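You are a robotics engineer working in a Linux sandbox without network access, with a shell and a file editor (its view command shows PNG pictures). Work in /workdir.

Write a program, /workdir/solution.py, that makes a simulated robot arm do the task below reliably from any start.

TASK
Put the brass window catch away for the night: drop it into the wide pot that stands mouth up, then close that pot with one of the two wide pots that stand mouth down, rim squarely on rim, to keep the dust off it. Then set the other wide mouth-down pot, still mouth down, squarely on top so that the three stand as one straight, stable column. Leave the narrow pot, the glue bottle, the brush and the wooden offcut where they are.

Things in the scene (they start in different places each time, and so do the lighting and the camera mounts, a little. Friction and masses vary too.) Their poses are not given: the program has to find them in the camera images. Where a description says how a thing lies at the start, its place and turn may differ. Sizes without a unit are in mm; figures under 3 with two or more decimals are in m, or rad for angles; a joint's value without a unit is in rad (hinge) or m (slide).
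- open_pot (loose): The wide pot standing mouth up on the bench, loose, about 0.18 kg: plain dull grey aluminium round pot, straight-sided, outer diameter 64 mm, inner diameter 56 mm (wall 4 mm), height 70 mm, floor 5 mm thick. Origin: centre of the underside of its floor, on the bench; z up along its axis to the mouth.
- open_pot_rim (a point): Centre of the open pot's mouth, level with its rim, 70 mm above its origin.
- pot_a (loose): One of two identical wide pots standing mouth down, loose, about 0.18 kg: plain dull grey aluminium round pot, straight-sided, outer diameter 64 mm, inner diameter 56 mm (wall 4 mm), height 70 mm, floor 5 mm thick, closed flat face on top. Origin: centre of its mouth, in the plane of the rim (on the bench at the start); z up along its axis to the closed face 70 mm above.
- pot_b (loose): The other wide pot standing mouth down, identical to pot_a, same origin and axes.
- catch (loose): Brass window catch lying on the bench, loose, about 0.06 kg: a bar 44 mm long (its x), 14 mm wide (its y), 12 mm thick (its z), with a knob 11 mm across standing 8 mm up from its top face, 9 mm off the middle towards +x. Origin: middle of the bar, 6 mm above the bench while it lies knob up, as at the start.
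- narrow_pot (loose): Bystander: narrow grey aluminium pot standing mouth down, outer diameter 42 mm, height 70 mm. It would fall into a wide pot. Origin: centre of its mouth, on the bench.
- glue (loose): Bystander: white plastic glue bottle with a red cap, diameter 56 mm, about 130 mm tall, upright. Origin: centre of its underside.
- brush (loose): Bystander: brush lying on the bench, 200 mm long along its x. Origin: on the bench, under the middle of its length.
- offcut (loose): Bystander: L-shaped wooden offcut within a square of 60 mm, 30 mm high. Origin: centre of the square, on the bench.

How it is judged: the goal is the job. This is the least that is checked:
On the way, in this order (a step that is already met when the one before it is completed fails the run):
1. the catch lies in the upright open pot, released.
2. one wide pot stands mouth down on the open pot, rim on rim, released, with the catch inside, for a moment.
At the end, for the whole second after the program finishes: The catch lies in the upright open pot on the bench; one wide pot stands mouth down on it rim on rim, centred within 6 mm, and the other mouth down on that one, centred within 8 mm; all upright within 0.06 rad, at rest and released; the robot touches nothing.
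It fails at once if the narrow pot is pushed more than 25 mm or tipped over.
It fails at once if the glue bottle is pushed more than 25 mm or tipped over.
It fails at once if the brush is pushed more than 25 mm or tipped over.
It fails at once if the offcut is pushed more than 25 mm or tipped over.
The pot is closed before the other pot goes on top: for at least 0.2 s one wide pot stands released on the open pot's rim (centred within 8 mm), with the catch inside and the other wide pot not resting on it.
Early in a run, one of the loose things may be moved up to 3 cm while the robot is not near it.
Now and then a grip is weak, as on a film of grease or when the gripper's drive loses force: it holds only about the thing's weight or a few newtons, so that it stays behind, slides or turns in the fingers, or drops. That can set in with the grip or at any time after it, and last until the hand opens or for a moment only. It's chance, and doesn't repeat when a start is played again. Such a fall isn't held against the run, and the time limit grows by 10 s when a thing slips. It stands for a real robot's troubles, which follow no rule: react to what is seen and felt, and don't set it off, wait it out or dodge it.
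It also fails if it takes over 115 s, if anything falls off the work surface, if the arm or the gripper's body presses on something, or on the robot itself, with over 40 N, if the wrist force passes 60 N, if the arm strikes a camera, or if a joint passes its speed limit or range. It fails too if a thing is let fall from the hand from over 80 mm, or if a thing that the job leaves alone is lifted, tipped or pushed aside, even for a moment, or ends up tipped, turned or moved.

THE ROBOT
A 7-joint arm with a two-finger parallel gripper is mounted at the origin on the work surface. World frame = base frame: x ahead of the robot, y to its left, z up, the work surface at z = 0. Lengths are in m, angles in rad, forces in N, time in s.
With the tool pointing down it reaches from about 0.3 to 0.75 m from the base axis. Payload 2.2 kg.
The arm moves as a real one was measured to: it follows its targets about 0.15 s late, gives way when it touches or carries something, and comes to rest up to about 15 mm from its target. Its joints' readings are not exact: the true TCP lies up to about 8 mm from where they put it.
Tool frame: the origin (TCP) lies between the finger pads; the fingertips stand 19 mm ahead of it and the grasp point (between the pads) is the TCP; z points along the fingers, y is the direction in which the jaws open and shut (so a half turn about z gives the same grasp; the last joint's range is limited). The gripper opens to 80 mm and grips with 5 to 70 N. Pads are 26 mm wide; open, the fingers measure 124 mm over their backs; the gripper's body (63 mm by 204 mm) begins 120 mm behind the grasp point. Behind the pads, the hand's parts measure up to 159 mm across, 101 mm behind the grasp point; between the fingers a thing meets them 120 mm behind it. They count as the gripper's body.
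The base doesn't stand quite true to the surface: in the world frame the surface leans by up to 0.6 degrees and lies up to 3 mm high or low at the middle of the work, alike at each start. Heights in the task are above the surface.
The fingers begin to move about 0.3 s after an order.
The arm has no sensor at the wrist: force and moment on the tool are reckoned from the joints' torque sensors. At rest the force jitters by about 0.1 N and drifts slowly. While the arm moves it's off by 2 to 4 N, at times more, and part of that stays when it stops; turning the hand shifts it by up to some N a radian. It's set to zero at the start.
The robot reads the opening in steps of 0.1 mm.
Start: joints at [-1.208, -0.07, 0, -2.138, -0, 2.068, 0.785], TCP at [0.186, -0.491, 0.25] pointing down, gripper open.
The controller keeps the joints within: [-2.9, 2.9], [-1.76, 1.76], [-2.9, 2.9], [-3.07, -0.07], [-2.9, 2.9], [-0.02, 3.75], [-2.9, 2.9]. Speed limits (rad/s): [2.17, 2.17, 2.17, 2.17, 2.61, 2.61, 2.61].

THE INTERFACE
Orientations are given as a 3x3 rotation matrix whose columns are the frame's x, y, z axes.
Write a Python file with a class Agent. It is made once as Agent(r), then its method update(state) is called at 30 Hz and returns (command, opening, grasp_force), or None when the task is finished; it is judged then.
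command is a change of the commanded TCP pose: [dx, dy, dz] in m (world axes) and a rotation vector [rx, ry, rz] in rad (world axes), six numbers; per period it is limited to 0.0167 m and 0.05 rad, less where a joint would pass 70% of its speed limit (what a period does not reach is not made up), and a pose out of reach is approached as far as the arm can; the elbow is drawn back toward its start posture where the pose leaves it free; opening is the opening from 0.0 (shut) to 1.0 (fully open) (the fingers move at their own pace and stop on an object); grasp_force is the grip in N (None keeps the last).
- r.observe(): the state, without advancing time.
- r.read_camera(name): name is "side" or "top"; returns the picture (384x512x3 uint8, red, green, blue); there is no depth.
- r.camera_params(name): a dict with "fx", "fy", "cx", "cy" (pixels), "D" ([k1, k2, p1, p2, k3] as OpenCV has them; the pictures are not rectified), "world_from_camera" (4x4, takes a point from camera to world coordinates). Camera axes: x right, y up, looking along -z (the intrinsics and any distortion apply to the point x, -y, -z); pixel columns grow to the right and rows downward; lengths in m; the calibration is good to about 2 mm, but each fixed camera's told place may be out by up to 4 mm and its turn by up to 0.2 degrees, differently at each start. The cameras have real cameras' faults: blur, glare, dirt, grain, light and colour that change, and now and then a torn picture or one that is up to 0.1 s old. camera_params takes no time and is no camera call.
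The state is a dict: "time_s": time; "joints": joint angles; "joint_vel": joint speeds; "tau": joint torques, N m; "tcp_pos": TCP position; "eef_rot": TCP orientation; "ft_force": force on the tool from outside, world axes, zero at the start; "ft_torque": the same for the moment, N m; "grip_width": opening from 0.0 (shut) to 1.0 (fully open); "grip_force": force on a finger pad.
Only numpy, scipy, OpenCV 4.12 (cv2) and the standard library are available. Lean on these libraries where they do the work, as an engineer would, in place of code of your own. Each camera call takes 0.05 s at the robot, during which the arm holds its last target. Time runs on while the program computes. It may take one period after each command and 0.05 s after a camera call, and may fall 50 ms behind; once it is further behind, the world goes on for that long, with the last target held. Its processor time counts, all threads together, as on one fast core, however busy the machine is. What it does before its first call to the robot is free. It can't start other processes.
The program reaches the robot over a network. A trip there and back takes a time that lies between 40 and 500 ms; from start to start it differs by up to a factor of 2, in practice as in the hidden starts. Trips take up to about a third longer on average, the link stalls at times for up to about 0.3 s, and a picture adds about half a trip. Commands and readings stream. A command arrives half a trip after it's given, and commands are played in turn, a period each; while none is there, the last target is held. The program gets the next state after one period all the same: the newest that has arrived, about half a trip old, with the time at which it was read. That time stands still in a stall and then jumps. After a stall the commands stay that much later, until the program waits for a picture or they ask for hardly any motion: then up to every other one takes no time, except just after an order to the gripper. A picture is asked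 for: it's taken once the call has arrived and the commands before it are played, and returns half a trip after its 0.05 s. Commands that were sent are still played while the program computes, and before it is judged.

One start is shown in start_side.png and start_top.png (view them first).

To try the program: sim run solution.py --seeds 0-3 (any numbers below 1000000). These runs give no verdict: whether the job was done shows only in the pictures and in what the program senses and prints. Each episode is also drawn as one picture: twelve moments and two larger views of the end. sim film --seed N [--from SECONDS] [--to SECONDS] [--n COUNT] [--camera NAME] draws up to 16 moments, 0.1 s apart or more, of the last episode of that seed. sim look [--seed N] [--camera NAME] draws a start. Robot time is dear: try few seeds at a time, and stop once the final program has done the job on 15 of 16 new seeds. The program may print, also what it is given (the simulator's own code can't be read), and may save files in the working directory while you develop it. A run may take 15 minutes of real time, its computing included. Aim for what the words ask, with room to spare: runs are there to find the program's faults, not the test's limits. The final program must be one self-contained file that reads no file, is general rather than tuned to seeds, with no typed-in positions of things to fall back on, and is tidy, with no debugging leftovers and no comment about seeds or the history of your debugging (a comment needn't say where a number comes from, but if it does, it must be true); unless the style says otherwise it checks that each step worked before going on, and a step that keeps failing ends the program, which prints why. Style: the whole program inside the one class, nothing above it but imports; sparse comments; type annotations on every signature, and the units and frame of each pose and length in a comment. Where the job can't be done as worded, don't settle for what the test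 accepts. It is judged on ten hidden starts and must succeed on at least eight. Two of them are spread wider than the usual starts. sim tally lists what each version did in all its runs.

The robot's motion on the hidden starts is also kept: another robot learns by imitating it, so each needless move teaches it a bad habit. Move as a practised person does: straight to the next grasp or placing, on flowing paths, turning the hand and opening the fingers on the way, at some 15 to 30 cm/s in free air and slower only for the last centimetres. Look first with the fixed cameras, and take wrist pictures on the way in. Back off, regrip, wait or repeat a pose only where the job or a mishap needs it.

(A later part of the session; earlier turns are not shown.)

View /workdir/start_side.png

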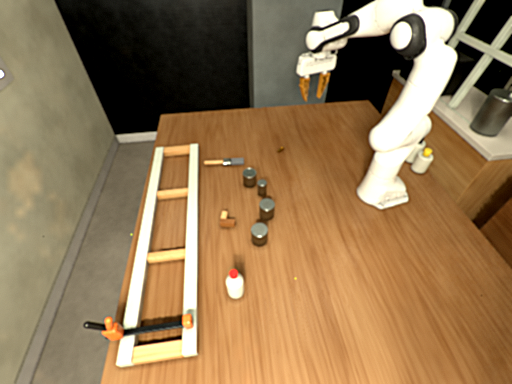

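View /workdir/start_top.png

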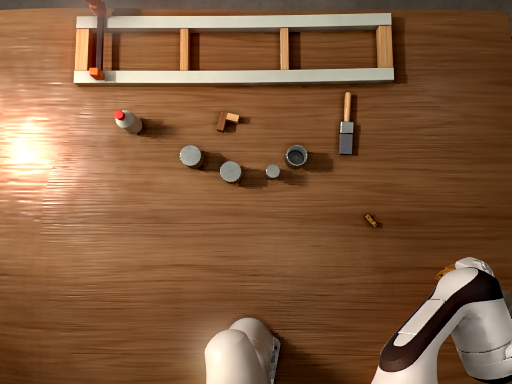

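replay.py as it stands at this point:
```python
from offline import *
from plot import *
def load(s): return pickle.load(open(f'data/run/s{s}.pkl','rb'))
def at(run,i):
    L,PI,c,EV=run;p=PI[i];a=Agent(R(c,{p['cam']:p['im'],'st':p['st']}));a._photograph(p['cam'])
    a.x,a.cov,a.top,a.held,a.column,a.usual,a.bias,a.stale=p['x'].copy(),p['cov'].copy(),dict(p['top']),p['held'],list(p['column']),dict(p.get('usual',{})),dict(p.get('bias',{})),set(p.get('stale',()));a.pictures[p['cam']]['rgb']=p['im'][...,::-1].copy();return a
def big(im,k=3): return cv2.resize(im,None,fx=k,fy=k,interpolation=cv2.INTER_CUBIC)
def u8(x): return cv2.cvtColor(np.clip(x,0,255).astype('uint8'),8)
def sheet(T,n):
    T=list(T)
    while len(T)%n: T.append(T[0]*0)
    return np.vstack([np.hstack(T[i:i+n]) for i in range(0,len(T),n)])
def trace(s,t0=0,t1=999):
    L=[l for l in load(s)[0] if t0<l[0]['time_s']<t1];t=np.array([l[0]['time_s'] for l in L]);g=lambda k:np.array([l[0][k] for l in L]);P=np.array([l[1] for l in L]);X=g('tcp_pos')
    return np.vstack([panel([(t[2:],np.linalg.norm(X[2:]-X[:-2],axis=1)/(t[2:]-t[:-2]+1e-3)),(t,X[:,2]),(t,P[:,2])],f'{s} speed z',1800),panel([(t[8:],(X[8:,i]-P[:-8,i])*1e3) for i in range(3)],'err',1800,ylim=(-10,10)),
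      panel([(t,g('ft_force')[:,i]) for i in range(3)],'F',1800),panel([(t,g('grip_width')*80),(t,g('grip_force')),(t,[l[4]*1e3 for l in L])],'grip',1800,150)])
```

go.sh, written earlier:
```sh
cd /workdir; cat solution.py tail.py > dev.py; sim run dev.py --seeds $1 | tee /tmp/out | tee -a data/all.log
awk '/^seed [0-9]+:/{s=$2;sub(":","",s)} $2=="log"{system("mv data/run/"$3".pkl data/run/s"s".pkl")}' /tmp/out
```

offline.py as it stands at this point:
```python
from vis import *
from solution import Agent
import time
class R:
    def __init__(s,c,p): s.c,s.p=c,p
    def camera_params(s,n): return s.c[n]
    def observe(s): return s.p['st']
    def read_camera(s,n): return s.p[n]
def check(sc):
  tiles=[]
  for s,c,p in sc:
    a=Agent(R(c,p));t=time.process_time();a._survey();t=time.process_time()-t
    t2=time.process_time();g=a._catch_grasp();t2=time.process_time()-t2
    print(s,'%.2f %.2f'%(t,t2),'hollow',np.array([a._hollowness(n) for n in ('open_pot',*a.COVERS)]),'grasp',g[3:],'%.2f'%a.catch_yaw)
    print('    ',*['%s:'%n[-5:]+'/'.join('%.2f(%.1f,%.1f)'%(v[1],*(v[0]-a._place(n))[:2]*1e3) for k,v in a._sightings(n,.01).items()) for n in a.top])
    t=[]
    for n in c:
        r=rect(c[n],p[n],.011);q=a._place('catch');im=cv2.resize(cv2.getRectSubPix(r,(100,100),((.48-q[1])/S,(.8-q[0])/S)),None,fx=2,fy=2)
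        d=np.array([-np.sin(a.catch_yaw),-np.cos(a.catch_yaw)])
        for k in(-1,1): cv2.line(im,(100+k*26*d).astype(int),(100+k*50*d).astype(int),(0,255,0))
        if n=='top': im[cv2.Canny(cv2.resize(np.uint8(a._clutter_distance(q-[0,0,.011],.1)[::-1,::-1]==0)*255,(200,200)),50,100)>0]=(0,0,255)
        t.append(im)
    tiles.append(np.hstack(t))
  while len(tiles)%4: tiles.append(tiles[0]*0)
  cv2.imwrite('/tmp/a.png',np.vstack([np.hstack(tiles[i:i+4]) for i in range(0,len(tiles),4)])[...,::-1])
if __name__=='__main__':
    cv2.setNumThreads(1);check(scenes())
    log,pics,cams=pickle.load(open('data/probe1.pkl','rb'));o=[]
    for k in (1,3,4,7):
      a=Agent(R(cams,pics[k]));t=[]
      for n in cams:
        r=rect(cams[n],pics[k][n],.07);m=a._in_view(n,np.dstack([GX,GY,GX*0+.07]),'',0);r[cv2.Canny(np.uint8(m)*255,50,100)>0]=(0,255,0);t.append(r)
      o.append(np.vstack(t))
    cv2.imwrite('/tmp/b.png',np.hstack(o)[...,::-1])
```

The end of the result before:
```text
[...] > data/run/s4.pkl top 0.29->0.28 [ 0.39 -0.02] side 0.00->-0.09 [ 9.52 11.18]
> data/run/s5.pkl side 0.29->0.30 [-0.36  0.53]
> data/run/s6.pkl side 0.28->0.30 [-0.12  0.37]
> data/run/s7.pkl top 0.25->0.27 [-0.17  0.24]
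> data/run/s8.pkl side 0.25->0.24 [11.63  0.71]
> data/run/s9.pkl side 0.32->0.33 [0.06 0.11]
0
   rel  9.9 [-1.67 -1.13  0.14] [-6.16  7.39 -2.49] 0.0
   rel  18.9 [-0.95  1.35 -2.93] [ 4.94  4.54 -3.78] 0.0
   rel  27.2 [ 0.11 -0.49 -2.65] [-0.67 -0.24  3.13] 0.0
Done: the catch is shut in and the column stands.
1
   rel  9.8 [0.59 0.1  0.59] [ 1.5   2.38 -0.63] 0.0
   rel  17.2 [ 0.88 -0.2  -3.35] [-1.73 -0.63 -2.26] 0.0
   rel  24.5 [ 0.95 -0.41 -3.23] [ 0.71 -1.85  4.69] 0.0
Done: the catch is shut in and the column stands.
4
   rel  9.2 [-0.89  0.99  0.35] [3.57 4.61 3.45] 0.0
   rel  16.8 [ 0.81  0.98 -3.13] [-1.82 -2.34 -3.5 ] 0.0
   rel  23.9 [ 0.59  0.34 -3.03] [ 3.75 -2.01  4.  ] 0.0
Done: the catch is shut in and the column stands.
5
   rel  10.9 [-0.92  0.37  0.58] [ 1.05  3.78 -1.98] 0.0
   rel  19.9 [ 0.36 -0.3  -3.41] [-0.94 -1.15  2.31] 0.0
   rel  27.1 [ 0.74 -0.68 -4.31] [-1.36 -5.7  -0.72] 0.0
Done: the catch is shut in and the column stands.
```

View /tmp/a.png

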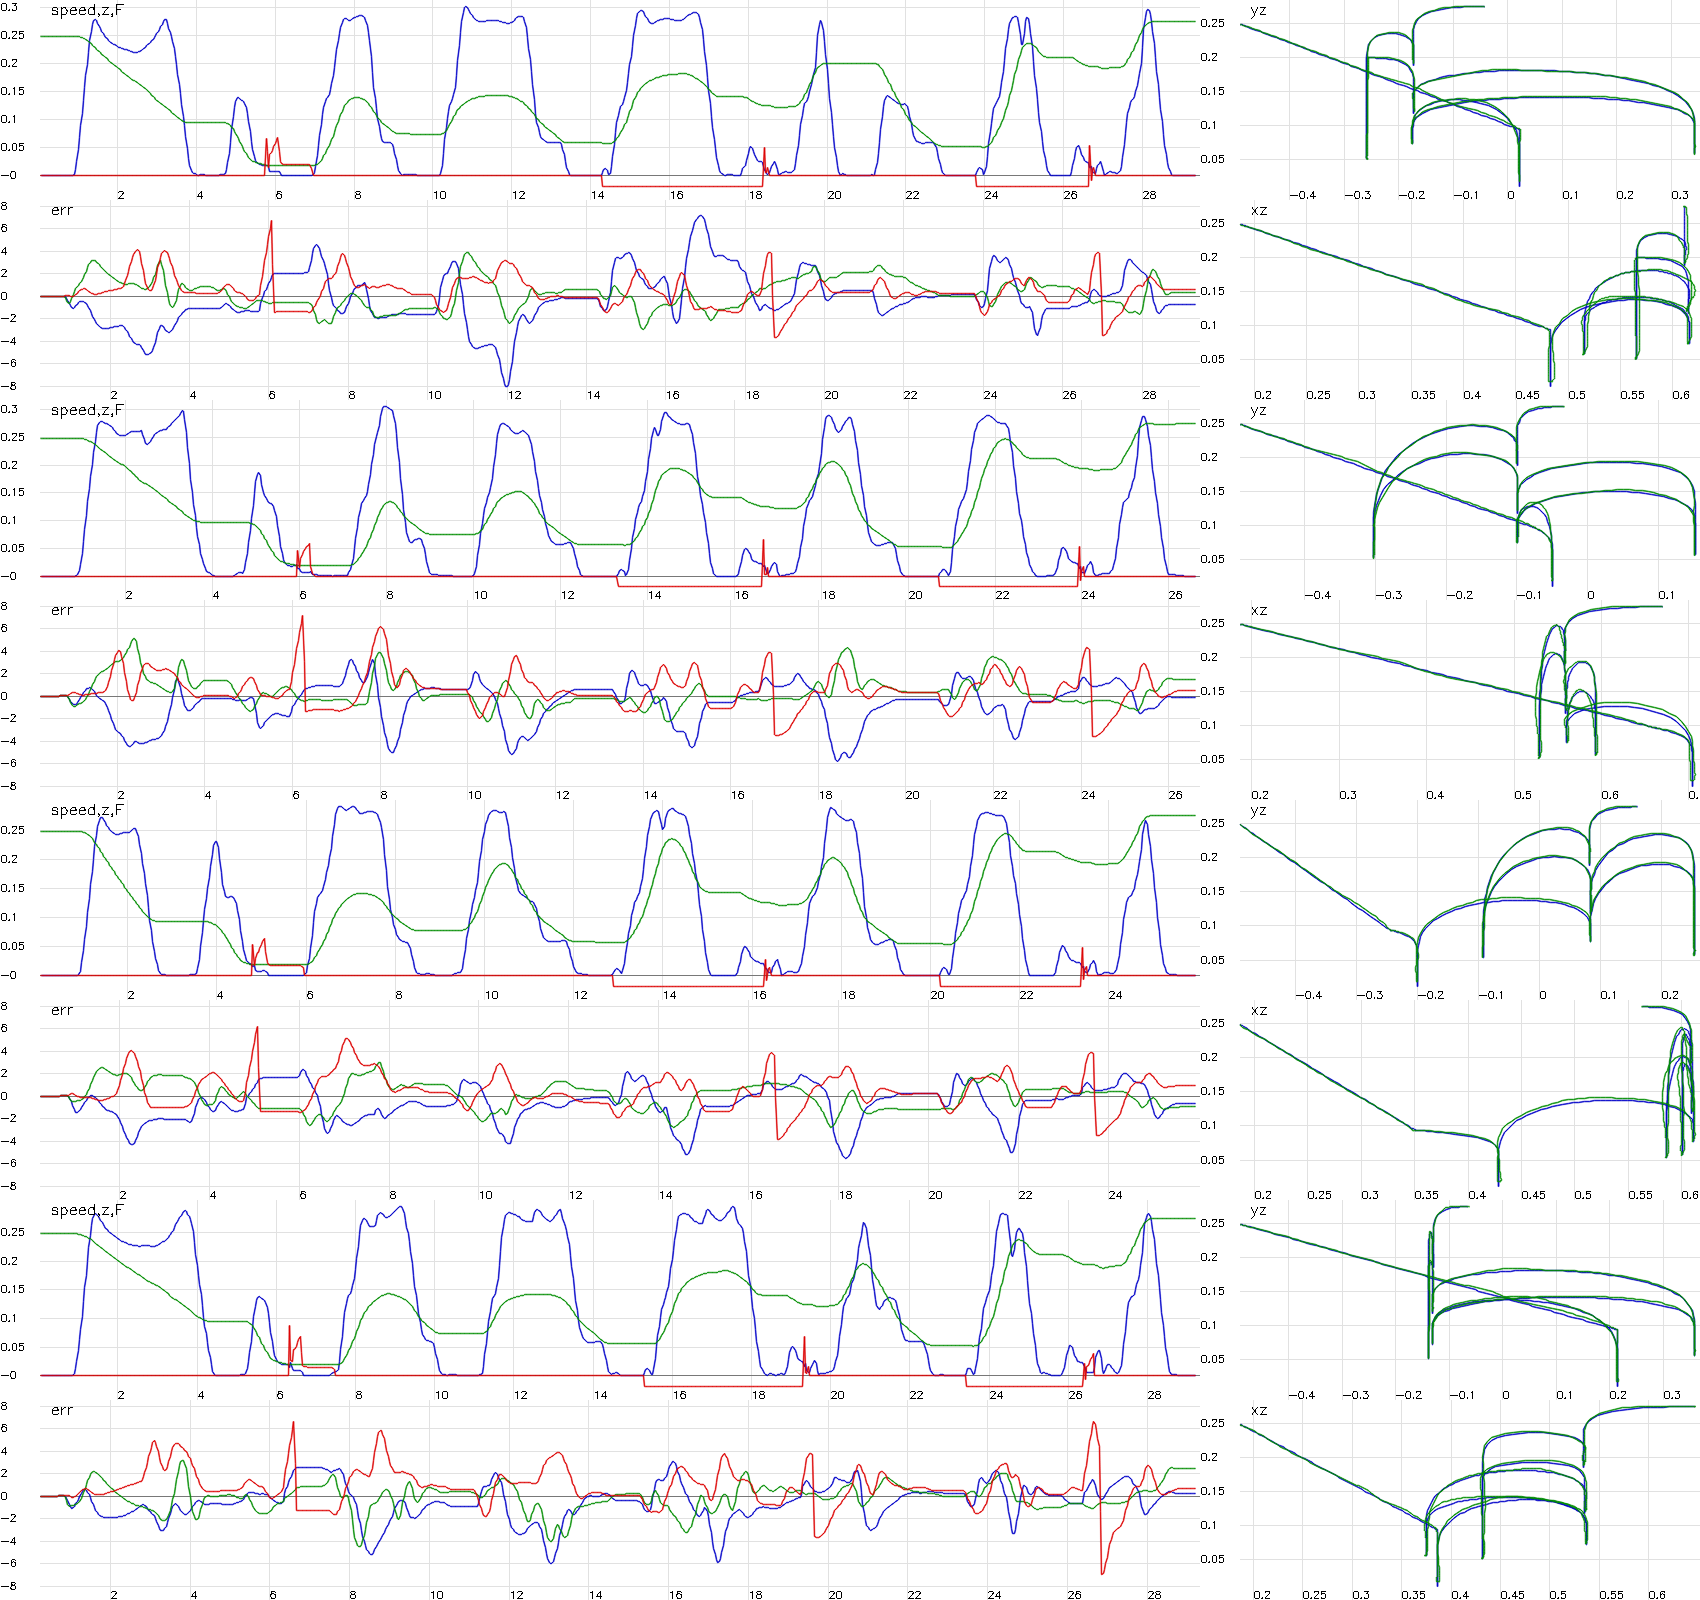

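```bash
cd /workdir; OPENBLAS_NUM_THREADS=1 python3 - <<'E'
from replay import *
import cProfile,pstats
cv2.setNumThreads(1)
s,c,p=next(scenes());a=Agent(R(c,p));pr=cProfile.Profile();pr.runcall(a._survey);pstats.Stats(pr).sort_stats('tottime').print_stats(6)
o=[]
for f in sorted(glob.glob('data/run/s*.pkl')):
    PI=pickle.load(open(f,'rb'))[1]
    for n in ('top','side'):
        I=[p['im'] for p in PI if p['cam']==n];g=np.array([np.log(i[...,1].astype('f')+10) for i in I]);d=np.abs(np.diff(g,axis=1)).mean(2);r=d/np.median(d,0);r/=np.median(r,1,keepdims=True)
        o+=[(r[k].max(),f,n,k,r[k].argmax(),I[k]) for k in range(len(I))]
o.sort(key=lambda x:-x[0]);print(len(o),[x[:5] for x in o[:8]]);cv2.imwrite('/tmp/a.png',sheet([x[5][...,::-1] for x in o[:6]],3))
E
bash go.sh 11,13,76,78
```

View /tmp/a.png

```text
         27731 function calls (27723 primitive calls) in 0.675 seconds

   Ordered by: internal time
   List reduced from 208 to 6 due to restriction <6>

   ncalls  tottime  percall  cumtime  percall filename:lineno(function)
      108    0.527    0.005    0.527    0.005 {matchTemplate}
       43    0.012    0.000    0.012    0.000 {remap}
       43    0.009    0.000    0.009    0.000 {initUndistortRectifyMap}
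       24    0.009    0.000    0.176    0.007 /workdir/solution.py:981(_disc_score)
      744    0.007    0.000    0.007    0.000 {built-in method numpy.array}
        2    0.007    0.003    0.031    0.016 /workdir/solution.py:926(_photograph)


174 [(np.float32(4.0833836), 'data/run/s2.pkl', 'side', 0, np.int64(35)), (np.float32(3.4915254), 'data/run/s5.pkl', 'top', 0, np.int64(373)), (np.float32(3.4162087), 'data/run/s1.pkl', 'top', 9, np.int64(11)), (np.float32(3.356768), 'data/run/s0.pkl', 'side', 5, np.int64(260)), (np.float32(3.0999918), 'data/run/s0.pkl', 'side', 0, np.int64(26)), (np.float32(2.9966595), 'data/run/s4.pkl', 'top', 0, np.int64(382)), (np.float32(2.995966), 'data/run/s0.pkl', 'top', 6, np.int64(78)), (np.float32(2.911452), 'data/run/s6.pkl', 'side', 8, np.int64(154))]
seed 11: ran (29.4 s, 2.17 s of it while the program computed)
  peaks (forces smoothed over 0.04 s; joint_speed as a share of its limit): {'wrist_N': 28.25, 'joint_speed': 0.68}
  printed:
    4.7   sight top arm [ 1.8 -1.3] sd0.9 
    5.1   GONE catch {'top': 0.0, 'side': 0.16}
    Recovering: catch is not where it was
    5.1 release [604.6  20.2 129. ] [3.1] err [ 1.9 -0.8 -2.4] est 
    6.7   sight top arm [-2.3  0.2] sd0.9 
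    7.0   in pot False
    10.2   touch z [3.3]
    10.2 grip catch [758.1 148.7  25.5] [93.6  0.   0. ] err [-8.7  0.8 -1.5]
    10.7   sight top arm [-0.2  1.1] sd0.8 
    11.1   MOVED open_pot [-2.2 -4.6 -0. ] {'top': 0.53}
    Recovering: the fingers shut to 0 mm on catch
    11.3 release [758.1 148.7  25.5] [93.6] err [ 0.9 -0.4 -2. ] est 
    13.7   sight top arm [-1.  1.] sd0.9 
    14.1   MOVED open_pot [2.4 3.8 0. ] {'top': 0.65}
    14.1   MOVED catch [  3.4 -22.7  -0.1] {'top': 0.1, 'side': 0.02}
    Recovering: the hand ran into something
    15.4 release [774.3 123.2  56.6] [90.1] err [0. 0. 0.] est 
    17.6   GONE pot_a {'top': 0.42}
    17.6   GONE catch {'top': 0.02, 'side': 0.01}
    17.6   in pot False
    19.7   in pot False
    Recovering: the hand ran into something
    22.2 release [713.9 390.4  24. ] [88.8] err [0. 0. 0.] est 
    24.8   GONE catch {'side': 0.0}
    24.8   in pot False
    Giving up: moving catch keeps failing: a finger came down on something at the catch
    27.9 log 0.35317 dq [-0.3  1.1  4.3 -7.3  2.7 -0.6 -0. ] bench [-0.6 -1.4  6.3] trim [  1.5   1.8   0.8   9.1 -13.2 -23.2]
seed 13: ran (30.92 s, 1.12 s of it while the program computed)
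  peaks (forces smoothed over 0.04 s; joint_speed as a share of its limit): {'wrist_N': 7.56, 'joint_speed': 0.5}
  printed:
    3.7   sight top arm [-1.  -0.7] sd0.9 
    4.0   MOVED glue [-2.5 -6.6 -0.2] {'top': 0.36, 'side': 1.64}
    4.0   GONE catch {'side': -0.01}
    Recovering: catch is not where it was
    4.0 release [ 536.4 -199.8  129. ] [-39.9] err [ 0.1 -0.1 -1.5] est 
    5.7   sight top arm [-0.9  2.2] sd0.8 
    6.0   MOVED pot_b [ 14.3 -20.5  -0.1] {'top': 0.14, 'side': 0.34}
    6.0   in pot False
    8.6   touch z [0.2]
    8.6 grip catch [ 543.5 -188.7   22.7] [-34.5  -0.    6.9] err [-1.4 -0.9 -1.5]
    9.0   sight top arm [ 0.1 -0.3] sd0.9 
    9.4   w 11.5 held [0. 0. 0.] err [ 0.3 -1.  -1.8]
    11.7   sight top arm [0.9 0.2] sd0.8 
    12.0 release [ 599.  -109.9   75.3] [-34.5] err [-0.1  0.  -1.2] est 
    14.4 grip pot_b [572.6  98.6  56.1] [-74.5  -0.   -0. ] err [-0.6  0.  -0. ]
    14.8   sight top arm [0.5 1. ] sd0.7 
    15.1   in pot True
    15.2   w 61.0 held [  0.7   0.  -15.9] err [-0.2  0.1 -1.2]
    17.5   sight side arm [-0.2  5.6] sd1.2 
    18.4   touch z [-1.3]
    18.4 release [ 598.6 -109.5  123.6] [-89.5] err [-0.5 -0.4  0. ] est [-1.1 -0.1]
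    20.6   sight top arm [-0.6  0.1] sd0.7 
    20.9   COLUMN pot_b side 0.53 [-0.1  1. ]
    22.8 grip pot_a [498.4 -84.5  55. ] [-64.5   0.    0. ] err [ 0.3  0.3 13.8]
    23.4   sight top arm [-0.   0.6] sd0.8 
    23.7   COLUMN pot_b
    23.8   w 60.5 held [  0.2   0.  -16.1] err [ 0.3  0.2 -1.1]
    26.0   sight side arm [-0.3 -1. ] sd1.2 
    27.0   touch z [0.4]
    27.0 release [ 597.7 -109.8  194.3] [-89.5] err [-0.5  0.6  0. ] est [-0.8  0.8]
    29.3   sight top arm [-0.4  0.1] sd0.8 
    29.5   COLUMN pot_a top 0.67 [-0.4  1.6]
    Done: the catch is shut in and the column stands.
    29.5 log 0.37944 dq [-0.8 -1.3  4.6 -6.3  3.  -0.6  0. ] bench [-1.5 -2.5  4.4] trim [ 0.9 -0.3  0.5  5.6 -3.2 -9.3]
seed 76: ran (37.58 s, 0.75 s of it while the program computed)
  peaks (forces smoothed over 0.04 s; joint_speed as a share of its limit): {'wrist_N': 15.93, 'joint_speed': 0.39}
  printed:
    4.0   sight top arm [-2.3  1.4] sd1.0 
    4.4   MOVED pot_a [ 0.9 16.4  0.1] {'top': 0.33}
    5.8   touch z [-0.5]
    5.8 grip catch [ 444.4 -110.7   20.8] [-102.5    0.    -0. ] err [-1.  -0.3 -1.5]
    6.3   sight top arm [0.5 0.3] sd0.9 
    6.8   w 11.5 held [0. 0. 0.] err [ 0.9 -0.6 -1.1]
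    9.6   sight top arm [-0.5  0.2] sd0.8 
    10.0 release [554.6  67.2  76.8] [-97.5] err [-1.  -0.6 -2. ] est 
    13.3 grip pot_a [ 395.9 -387.    54.2] [-97.5  -0.    0. ] err [-0.2 -0.3 11.2]
    13.9   sight top arm [ 0.3 -0.1] sd0.7 
    14.3   in pot True
    14.4   w 61.2 held [ -0.8   0.  -16.7] err [-0.4 -0.6 -1.5]
    Recovering: pot_a slipped out of the fingers
    17.0   sight top arm [-2.4  0.6] sd1.2 
    17.4   in pot True
    19.7 grip pot_a [ 398.1 -387.1   54.1] [-97.5  -0.   -0. ] err [-1.3  2.2  4.4]
    20.1   sight top arm [-0.5  1.3] sd1.0 
    20.5   in pot True
    20.6   w 59.8 held [  0.    0.  -15.1] err [ 1.2 -0.5  0. ]
    23.9   sight side arm [ 0.4 -0.2] sd1.2 
    24.9   touch z [1.]
    24.9 release [553.1  66.5 127.7] [-97.5] err [ 0. -0.  0.] est [-0.6 -0.3]
    28.2 grip pot_b [ 627.8 -175.1   55.4] [-97.5   0.    0. ] err [-0.6 -0.5  5.2]
    28.7   sight top arm [0.8 0. ] sd0.8 
    29.1   COLUMN pot_a top 0.60 [ 0.8 -1.1] side 0.69 [ 1.1 -1.3]
    29.1   w 60.4 held [ -0.8   0.  -14.6] err [-0.3 -0.7  0. ]
    31.8   sight side arm [-0.1 -0.3] sd1.2 
    32.8   touch z [3.5]
    33.4   sight side arm [-0.2 -1.6] sd1.2 
    33.4 release [552.8  64.5 201. ] [-97.5] err [1.3 0.  0. ] est [ 1. -1.]
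    35.7   sight top arm [-0.7  0.1] sd0.8 
    36.1   COLUMN pot_b top 0.68 [-0.1 -2. ]
    Done: the catch is shut in and the column stands.
    36.1 log 0.38477 dq [-0.5 -1.2  4.7 -7.6  2.3 -0.4  0. ] bench [-1.2 -1.1  7.1] trim [ 0.3 -0.5  0.2 13.7 -1.9 -1.7]
seed 78: ran (37.68 s, 1.06 s of it while the program computed)
  peaks (forces smoothed over 0.04 s; joint_speed as a share of its limit): {'wrist_N': 7.96, 'joint_speed': 0.38}
  printed:
    5.8   sight top arm [2. 5.] sd1.0 
    6.2   GONE catch {'side': 0.22}
    Recovering: catch is not where it was
    6.2 release [424.  327.6  94. ] [93.2] err [ 1.3  3.1 -2.4] est 
    7.8   sight top arm [0.9 1.5] sd0.9 
    8.3   in pot False
    10.2   touch z [3.9]
    10.2 grip catch [459.8 385.8  25.1] [93.9  0.   0. ] err [-0.2  0.7 -1.5]
    10.7   sight top arm [0.1 1.5] sd0.8 
    11.2   w 11.5 held [0. 0. 0.] err [ 1.5  0.5 -1.2]
    15.6   sight top arm [-0.8 -2.3] sd0.9 
    16.0 release [ 475.4 -298.3   74.9] [93.9] err [-0.6 -0.  -2. ] est 
    19.3 grip pot_a [665.9 135.1  57.4] [93.9  0.  -0. ] err [-0.3  0.9  3. ]
    19.8   sight top arm [-0.2  0.2] sd0.8 
    20.2   in pot True
    20.3   w 61.6 held [ -0.7   0.  -15.9] err [ 0.1  0.5 -1. ]
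    23.6   sight side arm [0.5 0.4] sd1.2 
    24.6   touch z [-1.4]
    24.6 release [ 475.1 -294.7  122.6] [83.9] err [ 0.2 -0.6  0. ] est [-0.1  0.2]
    28.3 grip pot_b [571.7  54.9  56.5] [83.9  0.  -0. ] err [-1.4 -0.2  4.7]
    28.8   sight top arm [-0.  -0.9] sd0.8 
    29.2   COLUMN pot_a top 0.76 [1.3 1.3]
    29.3   w 61.6 held [  0.3   0.  -15.6] err [-0.8 -0.3 -0.9]
    32.3   sight side arm [0.9 3.9] sd1.2 
    33.3   touch z [-0.6]
    33.3 release [ 475.4 -295.3  193.2] [83.9] err [ 1.  -0.5  0. ] est [0.5 0.1]
    35.8   sight top arm [-1.5 -0.4] sd0.8 
    36.2   COLUMN pot_b top 0.69 [2.3 1.9] side 0.64 [2.6 0.7]
    36.2   MOVED pot_b [ 1.6  1.6 -0.2] {'top': 0.69, 'side': 0.64}
    Done: the catch is shut in and the column stands.
    36.2 log 0.37816 dq [-0.6 -0.8  3.6 -5.2  4.3 -0.6  0. ] bench [-1.5 -0.9  8.2] trim [ 0.3 -0.1  0.3 -4.8  0.7 -2.3]
seed 11 drawn, picture: /workdir/pics/film_33_11.png
seed 13 drawn, picture: /workdir/pics/film_33_13.png
seed 76 drawn, picture: /workdir/pics/film_33_76.png
seed 78 drawn, picture: /workdir/pics/film_33_78.png
4 run
```

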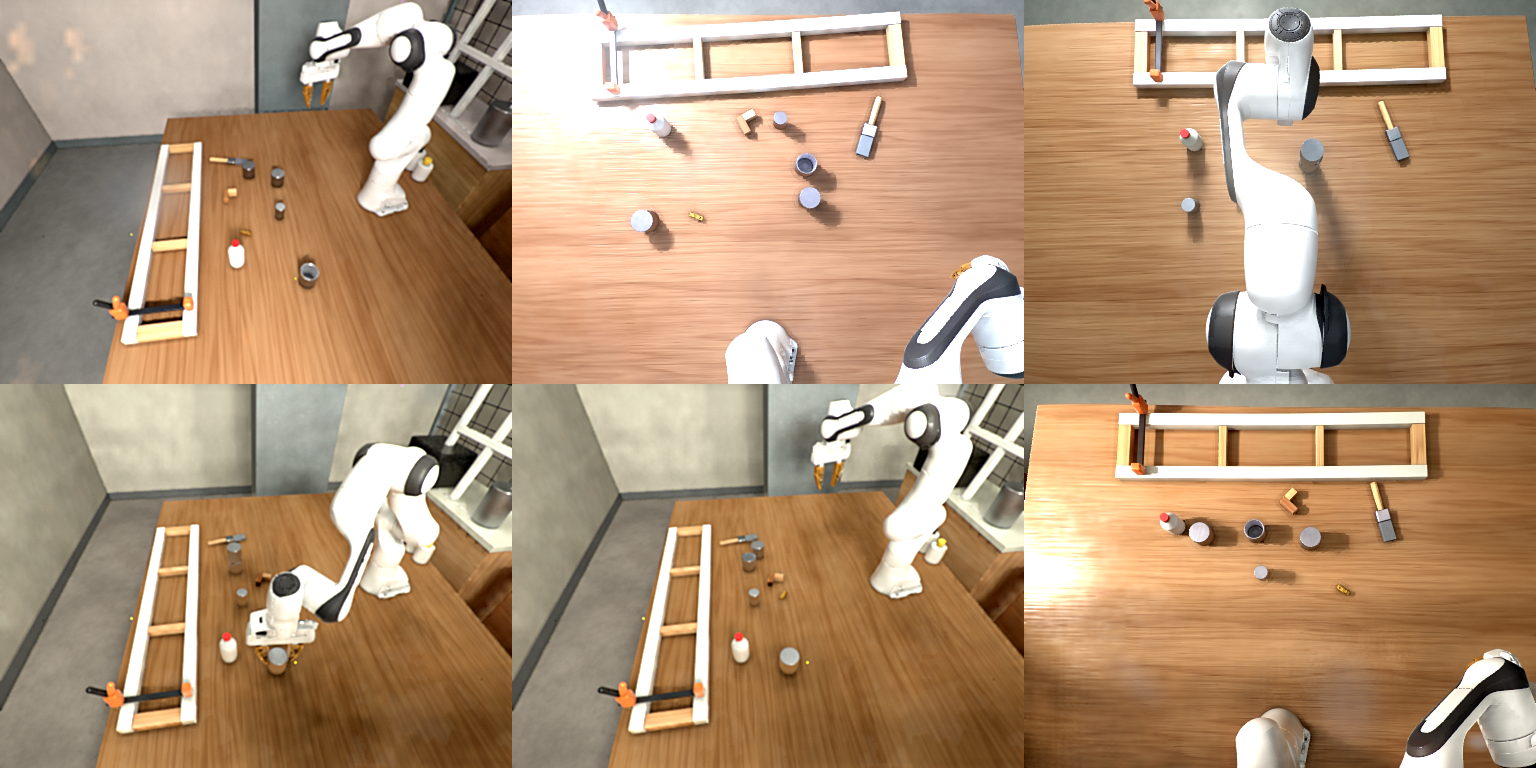

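```bash
cd /workdir; python3 - <<'E'
from replay import *
T=[];h=(.09,.09)
for s in (11,13,78):
    r=load(s);c=at(r,2)._place('catch');print(s,at(r,2).usual)
    for i in range(8):
        a=at(r,i);a.x=at(r,2).x;n=r[1][i]['cam'];im=big(a._view(n,'rgb',c,h),2.5);q,v=a._peak(a._score(n,'catch',c,(.042,.042)),c);cv2.circle(im,np.rint((q-c)[1::-1]*1250+113).astype(int),4,(0,255,0));cv2.putText(im,'%.2f %s'%(v,a._in_view(n,q,'catch',.016)),(0,15),0,.5,(255,0,0));T.append(im)
r=load(11)
for i in range(0,16,2):
    a=at(r,i);T.append(cv2.resize(r[1][i]['im'][40:300,120:380,::-1],T[0].shape[:2]))
cv2.imwrite('/tmp/a.png',sheet(T,8));cv2.imwrite('/tmp/b.png',trace(76,13,35))
E
```

View /tmp/a.png

View /tmp/b.png

```text
11 {('side', 'glue'): 0.8359756469726562, ('top', 'open_pot'): 0.5935706496238708, ('side', 'open_pot'): 0.6332745552062988, ('top', 'pot_a'): 0.6744446158409119, ('side', 'pot_a'): 0.6755881905555725, ('side', 'pot_b'): 0.6820281744003296, ('side', 'narrow_pot'): 0.721640944480896, ('top', 'catch'): 0.15969596803188324, ('side', 'catch'): 0.3492976427078247}
13 {('side', 'glue'): 1.5372354984283447, ('top', 'open_pot'): 0.6649177074432373, ('top', 'pot_a'): 0.6772929430007935, ('side', 'pot_a'): 0.5644822120666504, ('top', 'pot_b'): 0.6992897391319275, ('side', 'pot_b'): 0.5949944257736206, ('top', 'narrow_pot'): 0.697796106338501, ('side', 'narrow_pot'): 0.5819875597953796, ('top', 'catch'): 0.19780734181404114, ('side', 'catch'): 0.16546474397182465}
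78 {('top', 'glue'): 0.32077914476394653, ('side', 'glue'): 1.217218041419983, ('top', 'open_pot'): 0.7214140892028809, ('side', 'open_pot'): 0.6132134199142456, ('top', 'pot_a'): 0.7147290110588074, ('side', 'pot_a'): 0.6910600662231445, ('top', 'pot_b'): 0.7192956805229187, ('side', 'pot_b'): 0.6907888054847717, ('top', 'narrow_pot'): 0.7384066581726074, ('side', 'narrow_pot'): 0.661260724067688, ('top', 'catch'): 0.07324569672346115, ('side', 'catch'): 0.33625712990760803}
```

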